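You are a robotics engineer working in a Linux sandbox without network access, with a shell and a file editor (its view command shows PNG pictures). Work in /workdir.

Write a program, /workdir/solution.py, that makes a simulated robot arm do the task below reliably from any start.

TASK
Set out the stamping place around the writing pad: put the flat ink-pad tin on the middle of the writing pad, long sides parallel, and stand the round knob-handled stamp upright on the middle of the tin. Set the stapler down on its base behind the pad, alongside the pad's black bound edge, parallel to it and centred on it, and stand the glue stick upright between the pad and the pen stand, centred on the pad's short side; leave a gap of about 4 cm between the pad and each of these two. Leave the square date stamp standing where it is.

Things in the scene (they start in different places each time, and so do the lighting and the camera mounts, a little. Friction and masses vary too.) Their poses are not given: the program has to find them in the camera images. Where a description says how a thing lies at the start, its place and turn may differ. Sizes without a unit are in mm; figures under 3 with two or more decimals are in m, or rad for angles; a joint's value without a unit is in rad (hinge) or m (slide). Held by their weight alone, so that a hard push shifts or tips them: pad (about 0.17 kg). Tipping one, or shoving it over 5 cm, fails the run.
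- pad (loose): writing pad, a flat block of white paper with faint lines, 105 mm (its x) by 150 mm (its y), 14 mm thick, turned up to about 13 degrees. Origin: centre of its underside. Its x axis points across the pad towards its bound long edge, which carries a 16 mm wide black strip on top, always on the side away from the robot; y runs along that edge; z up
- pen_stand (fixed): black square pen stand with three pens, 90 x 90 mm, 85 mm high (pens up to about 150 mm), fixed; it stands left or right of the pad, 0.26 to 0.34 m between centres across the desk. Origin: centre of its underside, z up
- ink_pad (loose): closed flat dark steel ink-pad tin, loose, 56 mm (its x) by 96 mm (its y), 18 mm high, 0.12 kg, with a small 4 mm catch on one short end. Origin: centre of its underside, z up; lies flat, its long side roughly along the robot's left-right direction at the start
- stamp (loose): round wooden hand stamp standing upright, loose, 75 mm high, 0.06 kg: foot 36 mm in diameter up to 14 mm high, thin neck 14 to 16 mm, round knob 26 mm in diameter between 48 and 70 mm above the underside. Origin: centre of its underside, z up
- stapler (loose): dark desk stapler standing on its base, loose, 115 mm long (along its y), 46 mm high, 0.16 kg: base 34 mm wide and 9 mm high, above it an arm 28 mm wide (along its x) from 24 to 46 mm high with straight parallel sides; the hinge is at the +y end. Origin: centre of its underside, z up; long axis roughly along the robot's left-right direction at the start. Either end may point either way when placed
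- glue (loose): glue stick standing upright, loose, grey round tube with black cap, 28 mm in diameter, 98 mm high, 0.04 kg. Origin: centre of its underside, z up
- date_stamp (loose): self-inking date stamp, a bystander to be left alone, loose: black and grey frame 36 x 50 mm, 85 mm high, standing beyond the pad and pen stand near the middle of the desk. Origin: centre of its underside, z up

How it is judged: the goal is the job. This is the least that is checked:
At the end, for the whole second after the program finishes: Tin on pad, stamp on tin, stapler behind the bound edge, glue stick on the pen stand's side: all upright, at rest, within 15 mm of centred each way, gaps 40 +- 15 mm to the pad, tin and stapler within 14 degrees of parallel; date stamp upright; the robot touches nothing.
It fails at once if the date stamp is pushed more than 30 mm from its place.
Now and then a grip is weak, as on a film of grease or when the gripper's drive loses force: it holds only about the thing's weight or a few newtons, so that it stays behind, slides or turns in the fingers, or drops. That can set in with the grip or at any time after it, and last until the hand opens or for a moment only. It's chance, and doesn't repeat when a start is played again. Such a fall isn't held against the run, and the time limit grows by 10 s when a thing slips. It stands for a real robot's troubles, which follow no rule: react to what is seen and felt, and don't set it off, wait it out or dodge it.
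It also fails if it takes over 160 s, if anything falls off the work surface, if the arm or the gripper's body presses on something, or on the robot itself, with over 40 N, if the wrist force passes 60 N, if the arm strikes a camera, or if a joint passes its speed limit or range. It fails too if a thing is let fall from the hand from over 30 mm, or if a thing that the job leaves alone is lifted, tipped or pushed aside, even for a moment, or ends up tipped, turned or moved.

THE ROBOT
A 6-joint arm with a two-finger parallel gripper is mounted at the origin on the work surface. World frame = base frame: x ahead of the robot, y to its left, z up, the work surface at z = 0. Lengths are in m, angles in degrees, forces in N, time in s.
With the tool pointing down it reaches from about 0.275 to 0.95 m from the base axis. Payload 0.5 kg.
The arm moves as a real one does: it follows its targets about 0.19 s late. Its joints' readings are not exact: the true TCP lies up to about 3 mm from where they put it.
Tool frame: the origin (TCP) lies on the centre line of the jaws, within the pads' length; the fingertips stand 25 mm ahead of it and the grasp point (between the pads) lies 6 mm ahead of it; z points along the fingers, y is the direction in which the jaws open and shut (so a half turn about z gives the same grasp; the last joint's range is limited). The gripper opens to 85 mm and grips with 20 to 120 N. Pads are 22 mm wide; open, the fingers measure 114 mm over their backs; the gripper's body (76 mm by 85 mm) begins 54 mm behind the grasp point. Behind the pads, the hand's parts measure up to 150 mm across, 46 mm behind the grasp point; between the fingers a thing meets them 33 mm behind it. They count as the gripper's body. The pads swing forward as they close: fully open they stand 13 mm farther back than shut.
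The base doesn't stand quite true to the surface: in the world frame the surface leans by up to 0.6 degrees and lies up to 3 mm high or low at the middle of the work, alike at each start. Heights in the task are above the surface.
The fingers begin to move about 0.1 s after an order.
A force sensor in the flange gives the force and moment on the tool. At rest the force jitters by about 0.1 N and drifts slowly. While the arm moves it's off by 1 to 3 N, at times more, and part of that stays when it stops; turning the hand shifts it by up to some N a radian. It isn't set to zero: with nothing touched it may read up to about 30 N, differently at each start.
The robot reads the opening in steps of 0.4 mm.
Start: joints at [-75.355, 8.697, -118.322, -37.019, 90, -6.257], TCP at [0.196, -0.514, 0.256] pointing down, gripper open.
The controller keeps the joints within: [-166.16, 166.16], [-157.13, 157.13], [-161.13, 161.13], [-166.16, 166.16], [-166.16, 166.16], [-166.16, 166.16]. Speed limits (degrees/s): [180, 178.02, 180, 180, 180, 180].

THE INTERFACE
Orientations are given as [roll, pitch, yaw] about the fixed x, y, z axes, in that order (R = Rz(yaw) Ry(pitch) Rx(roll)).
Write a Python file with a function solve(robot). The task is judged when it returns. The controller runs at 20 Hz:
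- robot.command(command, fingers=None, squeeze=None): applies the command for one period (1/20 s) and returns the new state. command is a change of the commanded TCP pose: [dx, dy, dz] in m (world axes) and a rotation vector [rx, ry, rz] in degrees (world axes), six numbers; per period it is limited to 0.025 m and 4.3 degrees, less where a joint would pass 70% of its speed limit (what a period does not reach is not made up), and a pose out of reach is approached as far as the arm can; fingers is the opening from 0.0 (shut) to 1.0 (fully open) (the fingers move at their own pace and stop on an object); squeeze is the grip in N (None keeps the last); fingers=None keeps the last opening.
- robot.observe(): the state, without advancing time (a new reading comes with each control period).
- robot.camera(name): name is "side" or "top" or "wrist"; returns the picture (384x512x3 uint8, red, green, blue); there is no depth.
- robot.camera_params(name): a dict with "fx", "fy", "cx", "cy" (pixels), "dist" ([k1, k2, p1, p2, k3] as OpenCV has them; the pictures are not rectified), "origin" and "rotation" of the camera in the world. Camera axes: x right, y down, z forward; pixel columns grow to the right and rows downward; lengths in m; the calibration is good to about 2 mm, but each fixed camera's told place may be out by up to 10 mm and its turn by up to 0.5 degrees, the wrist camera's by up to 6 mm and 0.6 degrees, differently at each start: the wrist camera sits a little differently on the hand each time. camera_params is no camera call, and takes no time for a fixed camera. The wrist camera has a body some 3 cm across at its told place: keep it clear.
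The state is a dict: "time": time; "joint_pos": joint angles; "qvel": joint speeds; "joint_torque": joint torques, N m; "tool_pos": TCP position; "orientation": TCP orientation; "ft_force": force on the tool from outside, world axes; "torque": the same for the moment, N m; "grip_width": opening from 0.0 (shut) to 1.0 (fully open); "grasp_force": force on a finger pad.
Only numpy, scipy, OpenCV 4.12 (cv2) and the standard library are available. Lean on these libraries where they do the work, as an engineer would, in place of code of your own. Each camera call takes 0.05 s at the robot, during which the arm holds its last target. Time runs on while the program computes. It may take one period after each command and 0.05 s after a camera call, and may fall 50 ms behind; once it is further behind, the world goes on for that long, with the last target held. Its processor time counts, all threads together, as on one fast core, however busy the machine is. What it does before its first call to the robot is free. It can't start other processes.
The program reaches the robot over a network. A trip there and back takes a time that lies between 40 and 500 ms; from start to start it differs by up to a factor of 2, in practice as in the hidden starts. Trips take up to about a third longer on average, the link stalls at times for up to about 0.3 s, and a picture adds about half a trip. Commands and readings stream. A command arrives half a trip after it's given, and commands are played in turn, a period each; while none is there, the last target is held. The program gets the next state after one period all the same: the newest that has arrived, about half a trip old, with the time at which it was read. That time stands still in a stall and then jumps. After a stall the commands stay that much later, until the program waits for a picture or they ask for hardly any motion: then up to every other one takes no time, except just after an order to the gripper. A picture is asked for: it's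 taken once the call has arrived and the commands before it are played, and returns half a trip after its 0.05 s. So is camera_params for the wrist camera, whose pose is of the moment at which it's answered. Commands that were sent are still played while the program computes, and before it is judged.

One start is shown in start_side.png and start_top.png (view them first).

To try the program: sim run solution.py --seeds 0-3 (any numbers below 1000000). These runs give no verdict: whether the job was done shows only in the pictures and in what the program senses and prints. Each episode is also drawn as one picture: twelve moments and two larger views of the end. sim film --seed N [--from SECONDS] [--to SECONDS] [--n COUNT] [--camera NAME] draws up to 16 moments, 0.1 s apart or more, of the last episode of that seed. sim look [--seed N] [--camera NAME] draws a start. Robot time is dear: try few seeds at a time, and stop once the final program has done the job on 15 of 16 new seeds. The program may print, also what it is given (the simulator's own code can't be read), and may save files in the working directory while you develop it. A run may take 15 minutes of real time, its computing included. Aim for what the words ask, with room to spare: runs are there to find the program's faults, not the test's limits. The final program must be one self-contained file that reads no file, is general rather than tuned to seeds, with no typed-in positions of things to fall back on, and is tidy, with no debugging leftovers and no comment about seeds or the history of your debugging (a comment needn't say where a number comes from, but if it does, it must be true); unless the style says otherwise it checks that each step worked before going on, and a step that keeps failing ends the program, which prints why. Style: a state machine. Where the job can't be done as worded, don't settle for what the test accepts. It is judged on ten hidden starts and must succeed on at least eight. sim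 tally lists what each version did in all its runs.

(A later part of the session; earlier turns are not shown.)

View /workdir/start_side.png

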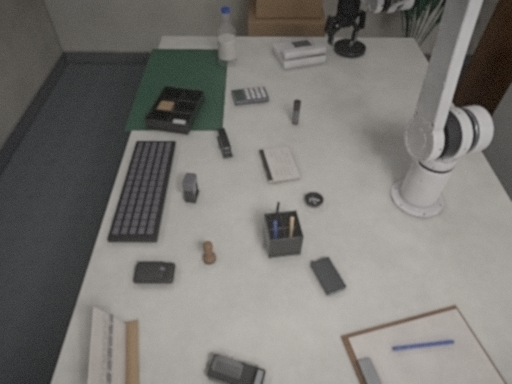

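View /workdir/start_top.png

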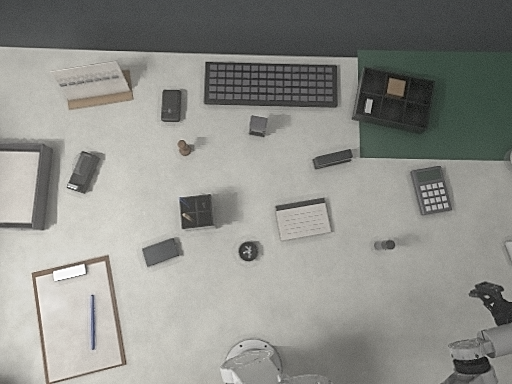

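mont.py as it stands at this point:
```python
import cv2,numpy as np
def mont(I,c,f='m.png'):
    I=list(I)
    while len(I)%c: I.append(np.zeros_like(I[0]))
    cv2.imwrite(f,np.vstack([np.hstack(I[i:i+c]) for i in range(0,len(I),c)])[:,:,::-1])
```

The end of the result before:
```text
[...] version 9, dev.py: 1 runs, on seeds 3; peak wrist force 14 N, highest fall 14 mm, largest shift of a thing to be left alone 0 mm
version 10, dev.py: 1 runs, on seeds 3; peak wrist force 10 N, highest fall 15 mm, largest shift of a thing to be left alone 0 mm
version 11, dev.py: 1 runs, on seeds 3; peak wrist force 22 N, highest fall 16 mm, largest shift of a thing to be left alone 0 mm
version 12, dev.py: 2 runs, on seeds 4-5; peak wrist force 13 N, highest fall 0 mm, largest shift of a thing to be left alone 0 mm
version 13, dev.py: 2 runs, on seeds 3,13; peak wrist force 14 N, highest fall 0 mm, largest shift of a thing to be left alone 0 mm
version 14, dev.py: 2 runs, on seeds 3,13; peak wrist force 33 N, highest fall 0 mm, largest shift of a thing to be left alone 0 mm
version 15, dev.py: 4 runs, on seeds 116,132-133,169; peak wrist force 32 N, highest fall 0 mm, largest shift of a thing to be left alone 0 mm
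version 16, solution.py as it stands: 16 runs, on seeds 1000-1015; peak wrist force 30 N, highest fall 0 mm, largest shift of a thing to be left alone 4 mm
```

```bash
cd /workdir && sed -n '/    def close(self)/,$p' solution.py; grep -n -A45 'seed 1010' final.log | head -90; cat rec.py
```

```bash
cd /workdir && cp solution.py v16.py; sim film --seed 1010 --help 2>&1 | head; cat t5.py show.py
```

```text
    def close(self):
        """Close the fingers and feel that they hold the thing firmly."""
        self.count_try("close")
        arm = self.arm
        arm.fingers(0)
        self.gripped_view = arm.look()
        arm.step()
        if not self.holding():
            self.say(f"missed: the fingers closed to {1000 * arm.opening:.0f} mm")
            return self.lost
        if self.grip_is_weak():
            self.say(f"weak grip ({arm.state['grasp_force']:.0f} N); taking hold again")
            arm.fingers(GRIPS[self.name].opening)
            return self.close
        return self.lift

    def lift(self):
        """Raise the thing a little and see that it has come along."""
        arm, name, before = self.arm, self.name, self.gripped_view
        firm = arm.move([raised(arm.target, arm.target[2] + 0.025)], 0.08, halt=self.grip_is_weak)
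        if not self.holding():
            self.say("stayed behind")
            return self.release
        shown = (before.cover(self.things[name].parts) & (before.valid > 0)
                 & (before.image(name) < 0.65))
        shown = ndimage.binary_erosion(shown, iterations=2)
        gone = shown & (arm.look().image(name) - before.image(name) > 0.25)
        moved = gone.sum() / max(shown.sum(), 200)
        if moved > 0.1 or not firm or self.grip_is_weak():
            self.say(f"the grip does not hold ({moved:.0%} of it has moved in the picture, "
                     f"{arm.state['grasp_force']:.0f} N)")
            arm.touch_down(self.plan.pick[2], 0.001)
            return self.release
        return self.carry

    def carry(self):
        """Take the thing low over the desk to above its goal, minding the grip."""
        arm, thing, grip = self.arm, self.things[self.name], GRIPS[self.name]
        room, level = self.room(self.name), self.things["pad"].z
        depth = self.plan.pick[2] - thing.z
        in_hand = transform(np.linalg.inv(hand_frame(self.plan.pick)), np.vstack(thing.parts))
        if thing.lying and not self.plan.result.lying:
            tiers = [(0.10, grip.height + 0.04), (0.19, 0.01)]
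        else:
            radius = np.linalg.norm(in_hand[:, :2], axis=1).max() + 0.02
            tiers = [(radius, depth + CARRY_GAP), (0.055, 0.035), (0.09, -0.03), (0.11, -0.09)]
        higher = 0.02 * self.tries[self.name, "carry"]
        way = room.route(arm.target, self.plan.place, [(r, d + higher) for r, d in tiers])
        points = np.vstack([hand_points(grip.opening), in_hand])

        def stopover():
            return raised(arm.target, level + depth)

        def in_trouble():
            if not self.holding():
                return True
            return (self.grip_is_weak() and not thing.lying and
                    room.gaps(transform(hand_frame(stopover()), points), level).min() > 0.015)

        if (arm.stream(way[:1], 0.12, halt=in_trouble)
                and arm.move(way, 0.18, guarded=True, halt=in_trouble)):
            return self.set_down
        arm.settle()
        if in_trouble() and self.holding():
            self.say("the grip has weakened; setting it down on the way")
            moved = hand_frame(stopover()) @ np.linalg.inv(hand_frame(self.plan.pick))
            yaw = thing.yaw + stopover()[3] - self.plan.pick[3]
            result = Thing(self.name, *(moved @ thing.frame)[:3, 3], yaw)
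            self.plan = replace(self.plan, place=stopover(), result=result)
            return self.set_down
        if not self.holding():
            return self.lost
        self.count_try("carry")
        self.say("interrupted; going on higher")
        return self.carry

    def set_down(self):
        """Lower the thing until it is felt to stand; it may hang lower than it was taken."""
        arm, place = self.arm, self.plan.place
        if self.holding():
            arm.move([raised(place, min(place[2] + 0.035, arm.target[2]))], 0.05, guarded=True,
                     halt=lambda: not self.holding())
        if not self.holding():
            return self.lost
        touched = arm.touch_down(place[2])
        if touched is not None and touched > place[2] + 0.05:
            raise Failure(f"{self.name}: something stands in its place")
        self.things[self.name] = self.plan.result
        return self.release

    def release(self):
        """Open the fingers and rise clear."""
        self.arm.fingers(GRIPS[self.name].opening)
        self.arm.stream([raised(self.arm.target, self.arm.target[2] + 0.04)], 0.1)
        self.arm.move([raised(self.arm.target, max(self.arm.target[2], CRUISE_HEIGHT))], 0.25)
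        return self.locate

    def lost(self):
        """The fingers do not hold the thing, and it is not known where it is."""
        self.arm.fingers(GRIPS[self.name].opening)
        return self.search

    def inspect(self):
        """A last look at the whole place; whatever has been disturbed is taken on again."""
        self.name = "pad"
        self.count_try("inspect")
        pad = self.things["pad"]
        self.arm.step(opening=FULL_OPENING)
        self.arm.travel(np.r_[transform(pad.frame, [0.03, 0, 0])[:2], 0.25, pad.yaw, 0])
        view = self.arm.look()
        support, seen = match(pad, view, 0.02, 8)
        if support > LEAST_SUPPORT["pad"] and np.linalg.norm(seen.xy - pad.xy) > 0.005:
            self.things["pad"] = seen
        for name in GRIPS:
            support, seen = match(self.things[name], view, 0.015, 10)
            if support < LEAST_SUPPORT[name] or not self.in_place(seen, 0.009):
                self.say(f"the {name} needs another look")
                self.placed.discard(name)
        self.inspected = True
        return self.choose

    def finish(self):
        self.say("everything is in place")


def solve(robot):
    try:
        Job(robot).run()
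    except Failure as failure:
        print(f"Stopped: {failure}")
571:seed 1010: ran (101.61 s, 2.48 s of it while the program computed)
572-  peaks (forces smoothed over 0.04 s; joint_speed as a share of its limit): {'wrist_N': 15.7, 'joint_speed': 0.38}
573-  printed:
574-       0.0 s  pad: survey
575-       0.0 s  pad: measure_pad
576-      14.2 s  pad: check_bystander
577-      16.5 s  date_stamp: NOT AS WORDED: it is in the stapler's way; the stapler will have a gap of 30 mm, be 2 mm off centre and 3 degrees off parallel
578-      16.5 s  date_stamp: choose
579-      19.3 s  tin: locate
580-      19.3 s  tin: upright -84, -333 mm from its goal (support 0.84)
581-      19.3 s  tin: grasp
582-      25.6 s  tin: close
583-      26.3 s  tin: lift
584-      27.2 s  tin: carry
585-      30.7 s  tin: set_down
586-      35.5 s  tin: release
587-      38.0 s  tin: locate
588-      38.0 s  tin: upright 1, -0 mm from its goal (support 0.81)
589-      38.0 s  tin: choose
590-      41.0 s  stamp: locate
591-      41.0 s  stamp: upright -96, 512 mm from its goal (support 0.87)
592-      41.0 s  stamp: grasp
593-      43.7 s  stamp: close
594-      44.5 s  stamp: lift
595-      45.5 s  stamp: carry
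596-      50.3 s  stamp: set_down
597-      55.4 s  stamp: release
598-      57.8 s  stamp: locate
599-      57.8 s  stamp: upright 1, 1 mm from its goal (support 0.91)
600-      57.8 s  stamp: choose
601-      59.7 s  glue: locate
602-      59.7 s  glue: upright 119, -371 mm from its goal (support 0.71)
603-      59.7 s  glue: grasp
604-      62.2 s  glue: close
605-      63.0 s  glue: weak grip (8 N); taking hold again
606-      63.4 s  glue: close
607-      64.1 s  glue: lift
608-      65.2 s  glue: carry
609-      69.5 s  glue: set_down
610-      73.8 s  glue: release
611-      76.1 s  glue: locate
612-      76.1 s  glue: upright 1, -1 mm from its goal (support 0.76)
613-      76.1 s  glue: choose
614-      78.0 s  stapler: locate
615-      78.0 s  stapler: upright -5, 317 mm from its goal (support 0.90)
616-      78.0 s  stapler: grasp
--
919:seed 1010 drawn, picture: /workdir/pics/film_74_1010.png
920-seed 1011 drawn, picture: /workdir/pics/film_74_1011.png
921-seed 1012 drawn, picture: /workdir/pics/film_74_1012.png
922-seed 1013 drawn, picture: /workdir/pics/film_74_1013.png
923-seed 1014 drawn, picture: /workdir/pics/film_74_1014.png
924-seed 1015 drawn, picture: /workdir/pics/film_74_1015.png
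925-8 run


# dev-only recorder
import pickle as _pk, traceback as _tb
_solve = solve
class _Rec:
    def __init__(s, r): s.r=r; s.log=[]; s.pics=[]; s.st=r.observe()
    def observe(s): return s.r.observe()
    def command(s,c,fingers=None,squeeze=None):
        s.st=s.r.command(c,fingers=fingers,squeeze=squeeze); s.log.append((np.array(c),fingers,s.st)); return s.st
    def camera(s,n):
        im=s.r.camera(n); s.pics.append([n,im,None,s.st]); return im
    def camera_params(s,n):
        p=s.r.camera_params(n)
        if s.pics and s.pics[-1][0]==n: s.pics[-1][2]=p
        return p
def solve(robot):
    np.set_printoptions(precision=4,suppress=True)
    r=_Rec(robot); marks=[]
    global match
    _s=match
    def match(thing,view,*a,**k):
        out=_s(thing,view,*a,**k)
        if view.close: marks.append((len(r.pics)-1,view.pose.copy(),dict(out[1].__dict__),out[0]))
        return out
    try: _solve(r)
    except Exception: print(_tb.format_exc())
    finally:
        k=int(r.pics[0][2]['origin'][0]*1e7); print('REC',k)
        _pk.dump((r.log,r.pics,marks),open(f'd/rec_{k}.pk','wb'))
```

```text
usage: sim film [-h] [--seed SEED] [--from START] [--to STOP] [--n N]
                [--camera CAMERA]

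options:
  -h, --help       show this help message and exit
  --seed SEED
  --from START
  --to STOP
  --n N
  --camera CAMERA
from t2 import *
import sys,collections
rng=np.random.default_rng(0)
T=collections.defaultdict(list);F=collections.defaultdict(list)
for sd in map(int,sys.argv[1:]):
    V,marks=views(sd); best={}
    for m in marks:
        k=(m[0],m[2]['name'])
        if k[1] in GRIPS and (k not in best or m[3]>best[k][3]): best[k]=m
    for (i,n),m in best.items():
        if m[3]<.38: continue
        t=Thing(**m[2]); V[i].pose=m[1]
        T[n].append(match(t.moved(.006,-.008),V[i],.024,24)[0])
        F[n].append(match(t.moved(*(0.085*turn('z',rng.uniform(0,360))[:2,0])),V[i],.024,24)[0])
for n in T: print(n,'true',np.sort(T[n]).round(2)[[0,1,2,3,len(T[n])//2]].tolist(),'false',np.sort(F[n]).round(2)[[len(F[n])//2,-4,-3,-2,-1]].tolist())
import sys,pickle
from solution import *
from mont import mont
def draw(im,th,v,c=(255,0,0)):
    for q in v.project(transform(th.pose,outline(th,v,100)[0])): cv2.circle(im,tuple(np.int32(np.rint(q))),0,c,-1)
def show(seed,a=0,b=99,cols=4):
    log,pics,marks=pickle.load(open(f'd/r{seed}.pk','rb'))
    I=[]
    for i,(n,im,p,st) in enumerate(pics):
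        if not a<=i<b or p is None: continue
        v=View(im,p,True); im=cv2.undistort(im,v.matrix,p['dist']); im=(255*(im/255)**0.75).astype(np.uint8)
        txt=f'{i} t={st["time"]:.1f}'
        last={}
        for m in marks:
            if m[0]==i and (m[2]['name'] not in last or m[3]>last[m[2]['name']][3]): last[m[2]['name']]=m
        for k,m in last.items():
            v.pose=m[1]; draw(im,Thing(**m[2]),v); txt+=f' {k} {m[3]:.2f}'
        cv2.putText(im,txt,(4,14),0,0.45,(0,0,255),1); I.append(im)
    mont(I,cols)
if __name__=='__main__': show(*map(int,sys.argv[1:]))
```

```bash
cd /workdir && sed -n 612,635p final.log; sim film --seed 1010 --from 86 --to 100 --n 16 --camera wrist; sim film --seed 1010 --from 86 --to 100 --n 8 --camera side
```

```text
      76.1 s  glue: upright 1, -1 mm from its goal (support 0.76)
      76.1 s  glue: choose
      78.0 s  stapler: locate
      78.0 s  stapler: upright -5, 317 mm from its goal (support 0.90)
      78.0 s  stapler: grasp
      80.8 s  stapler: close
      81.6 s  stapler: lift
      82.6 s  stapler: carry
      87.8 s  stapler: set_down
      95.0 s  stapler: release
      97.5 s  stapler: locate
      97.5 s  stapler: upright -0, 1 mm from its goal (support 0.86)
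      97.5 s  stapler: choose
      97.5 s  stapler: inspect
     100.0 s  pad: choose
     100.0 s  pad: finish
     100.0 s  pad: everything is in place
seed 1011: ran (93.22 s, 2.12 s of it while the program computed)
  peaks (forces smoothed over 0.04 s; joint_speed as a share of its limit): {'wrist_N': 30.3, 'joint_speed': 0.38}
  printed:
       0.0 s  pad: survey
       0.0 s  pad: measure_pad
      14.2 s  pad: check_bystander
      14.2 s  date_stamp: choose
picture: /workdir/pics/part_3_1010.png
picture: /workdir/pics/part_4_1010.png
```

View /workdir/pics/part_3_1010.png

View /workdir/pics/part_4_1010.png

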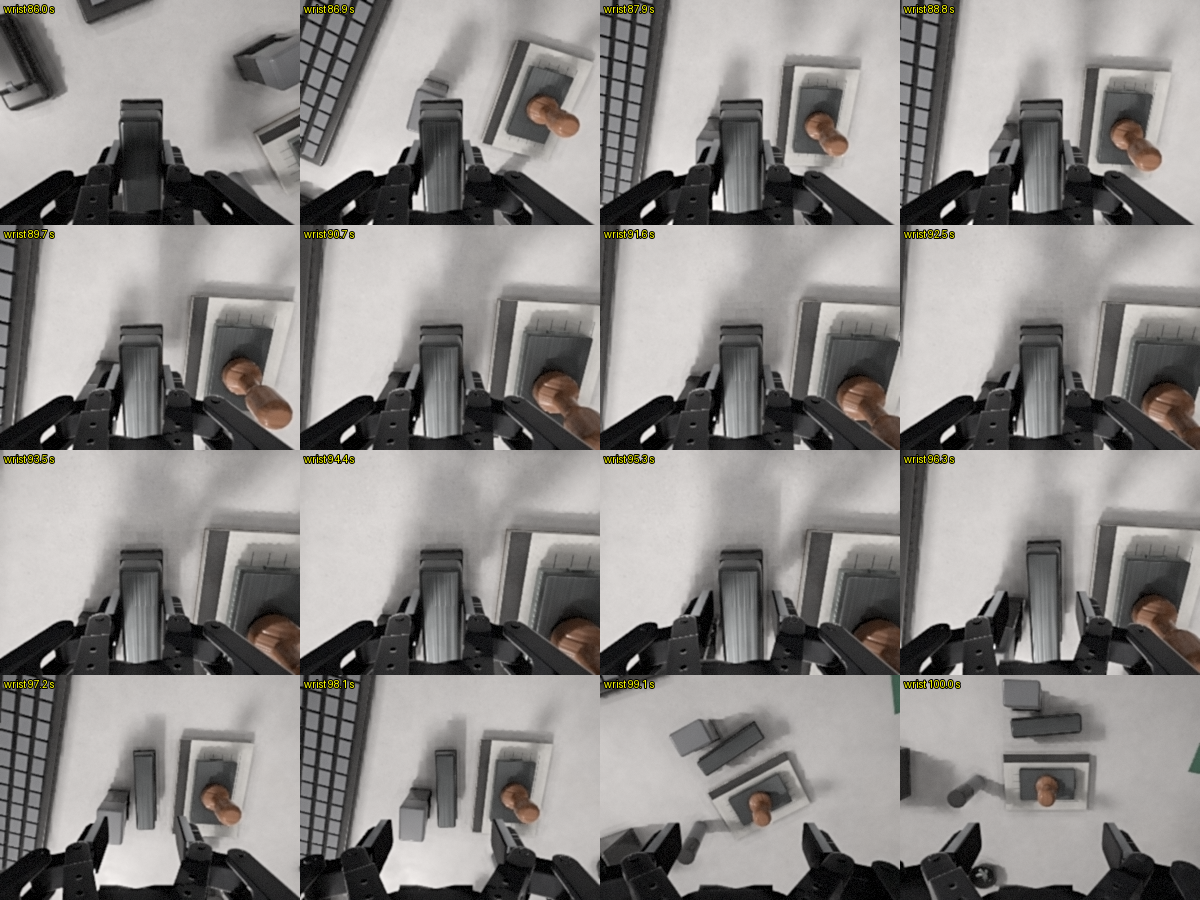

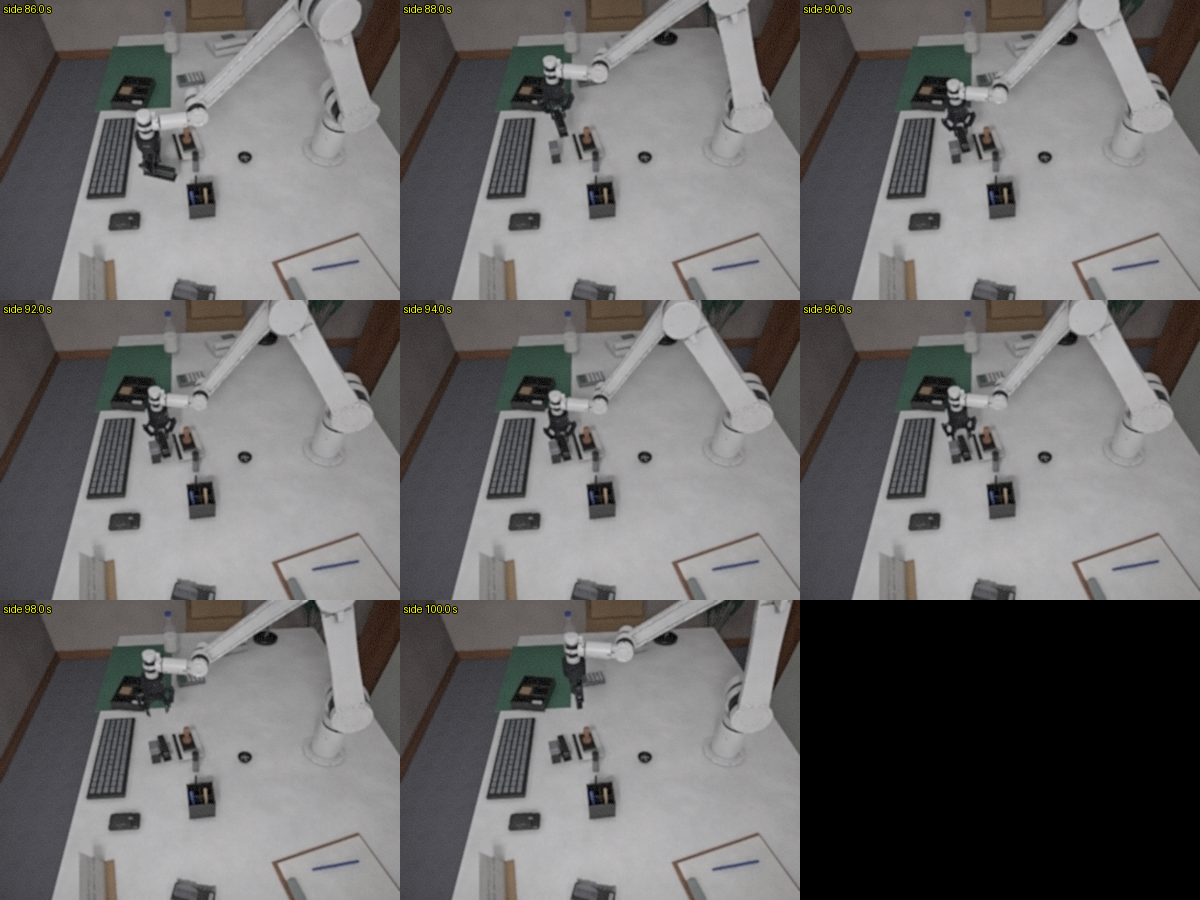

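```bash
cd /workdir && grep -E '^seed 10[01][0-9]: ' final.log | tail -16; sim film --seed 1010 --from 0 --to 101.5 --n 2 --camera top; python3 -c "
import cv2,glob,os
f=max(glob.glob('pics/part_*1010.png'),key=os.path.getmtime);print(f,cv2.imread(f).shape)"
```

```text
seed 1000: ran (93.94 s, 2.08 s of it while the program computed)
seed 1001: ran (95.62 s, 2.64 s of it while the program computed)
seed 1002: ran (94.04 s, 1.93 s of it while the program computed)
seed 1003: ran (93.87 s, 1.43 s of it while the program computed)
seed 1004: ran (92.92 s, 2.01 s of it while the program computed)
seed 1005: ran (99.78 s, 2.09 s of it while the program computed)
seed 1006: ran (97.07 s, 2.01 s of it while the program computed)
seed 1007: ran (97.32 s, 2.02 s of it while the program computed)
seed 1008: stopped at 160.01 s: out of time (160.01 s, 5.48 s of it while the program computed)
seed 1009: ran (98.27 s, 1.85 s of it while the program computed)
seed 1010: ran (101.61 s, 2.48 s of it while the program computed)
seed 1011: ran (93.22 s, 2.12 s of it while the program computed)
seed 1012: ran (92.69 s, 1.84 s of it while the program computed)
seed 1013: ran (105.79 s, 2.17 s of it while the program computed)
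seed 1014: ran (88.38 s, 1.82 s of it while the program computed)
seed 1015: ran (91.84 s, 1.86 s of it while the program computed)
picture: /workdir/pics/part_5_1010.png
pics/part_5_1010.png (450, 1200, 3)
```

```bash
cd /workdir && cat > ba.py <<'E'
import subprocess,sys,cv2,numpy as np,re
from mont import mont
I=[]
for a in sys.argv[1:]:
    s,t=a.split(':')
    o=subprocess.run(f'sim film --seed {s} --from 0 --to {t} --n 2 --camera top',shell=True,capture_output=True,text=True).stdout
    im=cv2.imread(o.split()[-1]); A,B=im[:,:600],im[:,600:]
    g=lambda x:cv2.cvtColor(x,cv2.COLOR_BGR2GRAY)
    C=np.dstack([g(A),g(B),g(B)])[110:310,200:400]
    C=cv2.resize(C,None,fx=3,fy=3,interpolation=cv2.INTER_CUBIC); cv2.putText(C,s,(4,20),0,0.7,(255,0,0),2); I.append(C)
mont(I,3)
E
python3 ba.py 1010:101.5 1001:95.5 1008:159.5
```

View /workdir/m.png

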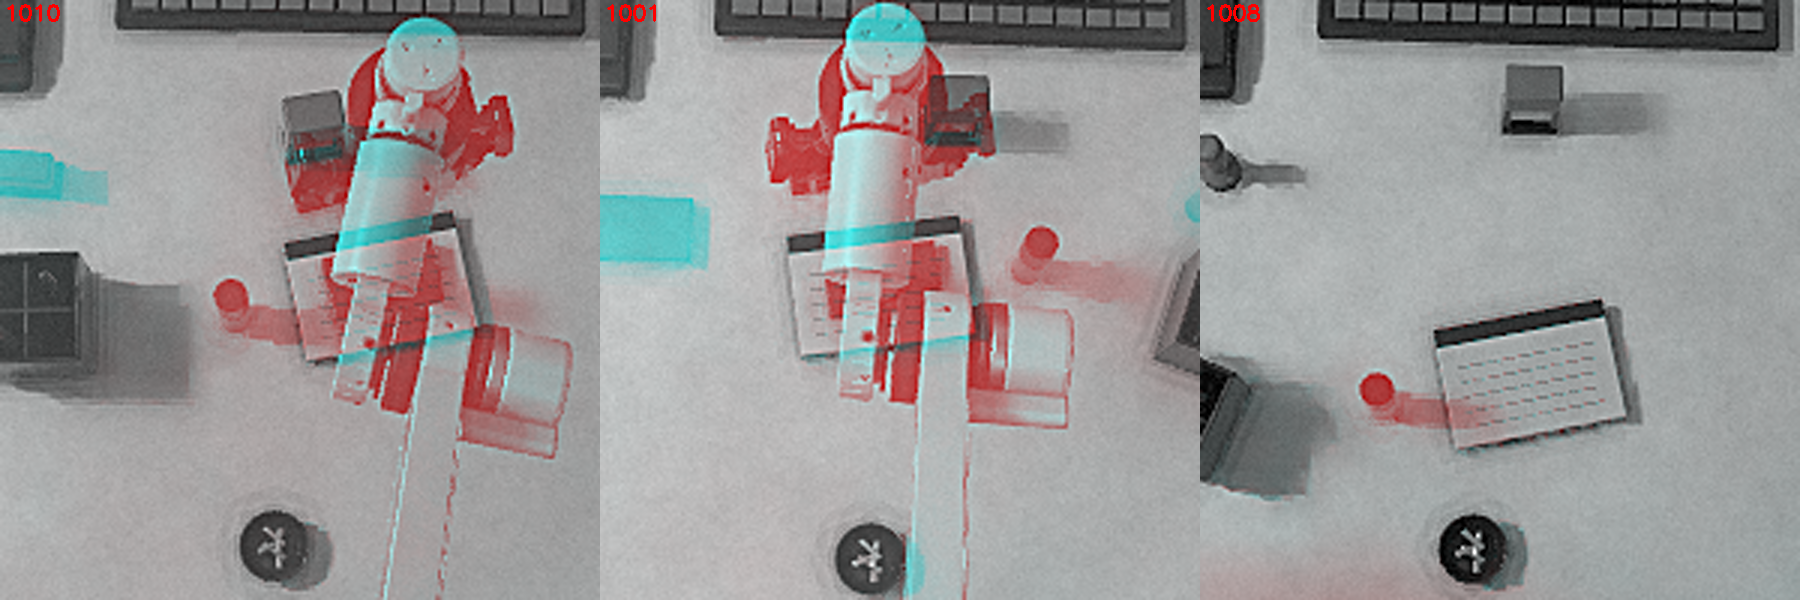

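```bash
cd /workdir && sed -i 's/\[110:310,200:400\]/[90:340,90:510]/; s/fx=3,fy=3/fx=1.15,fy=1.15/; s/mont(I,3)/mont(I,4)/' ba.py && python3 ba.py 1000:93.9 1001:95.5 1002:94 1003:93.8 1004:92.9 1005:99.7 1006:97 1007:97.3 1008:159.9 1009:98.2 1010:101.5 1011:93.2 1012:92.6 1013:105.7 1014:88.3 1015:91.8; sim film --seed 1010 --from 94.8 --to 96.8 --n 16 --camera wrist; sim tally --help
```

View /workdir/m.png

```text
picture: /workdir/pics/part_25_1010.png
usage: sim tally [-h] [program]

positional arguments:
  program

options:
  -h, --help  show this help message and exit
```

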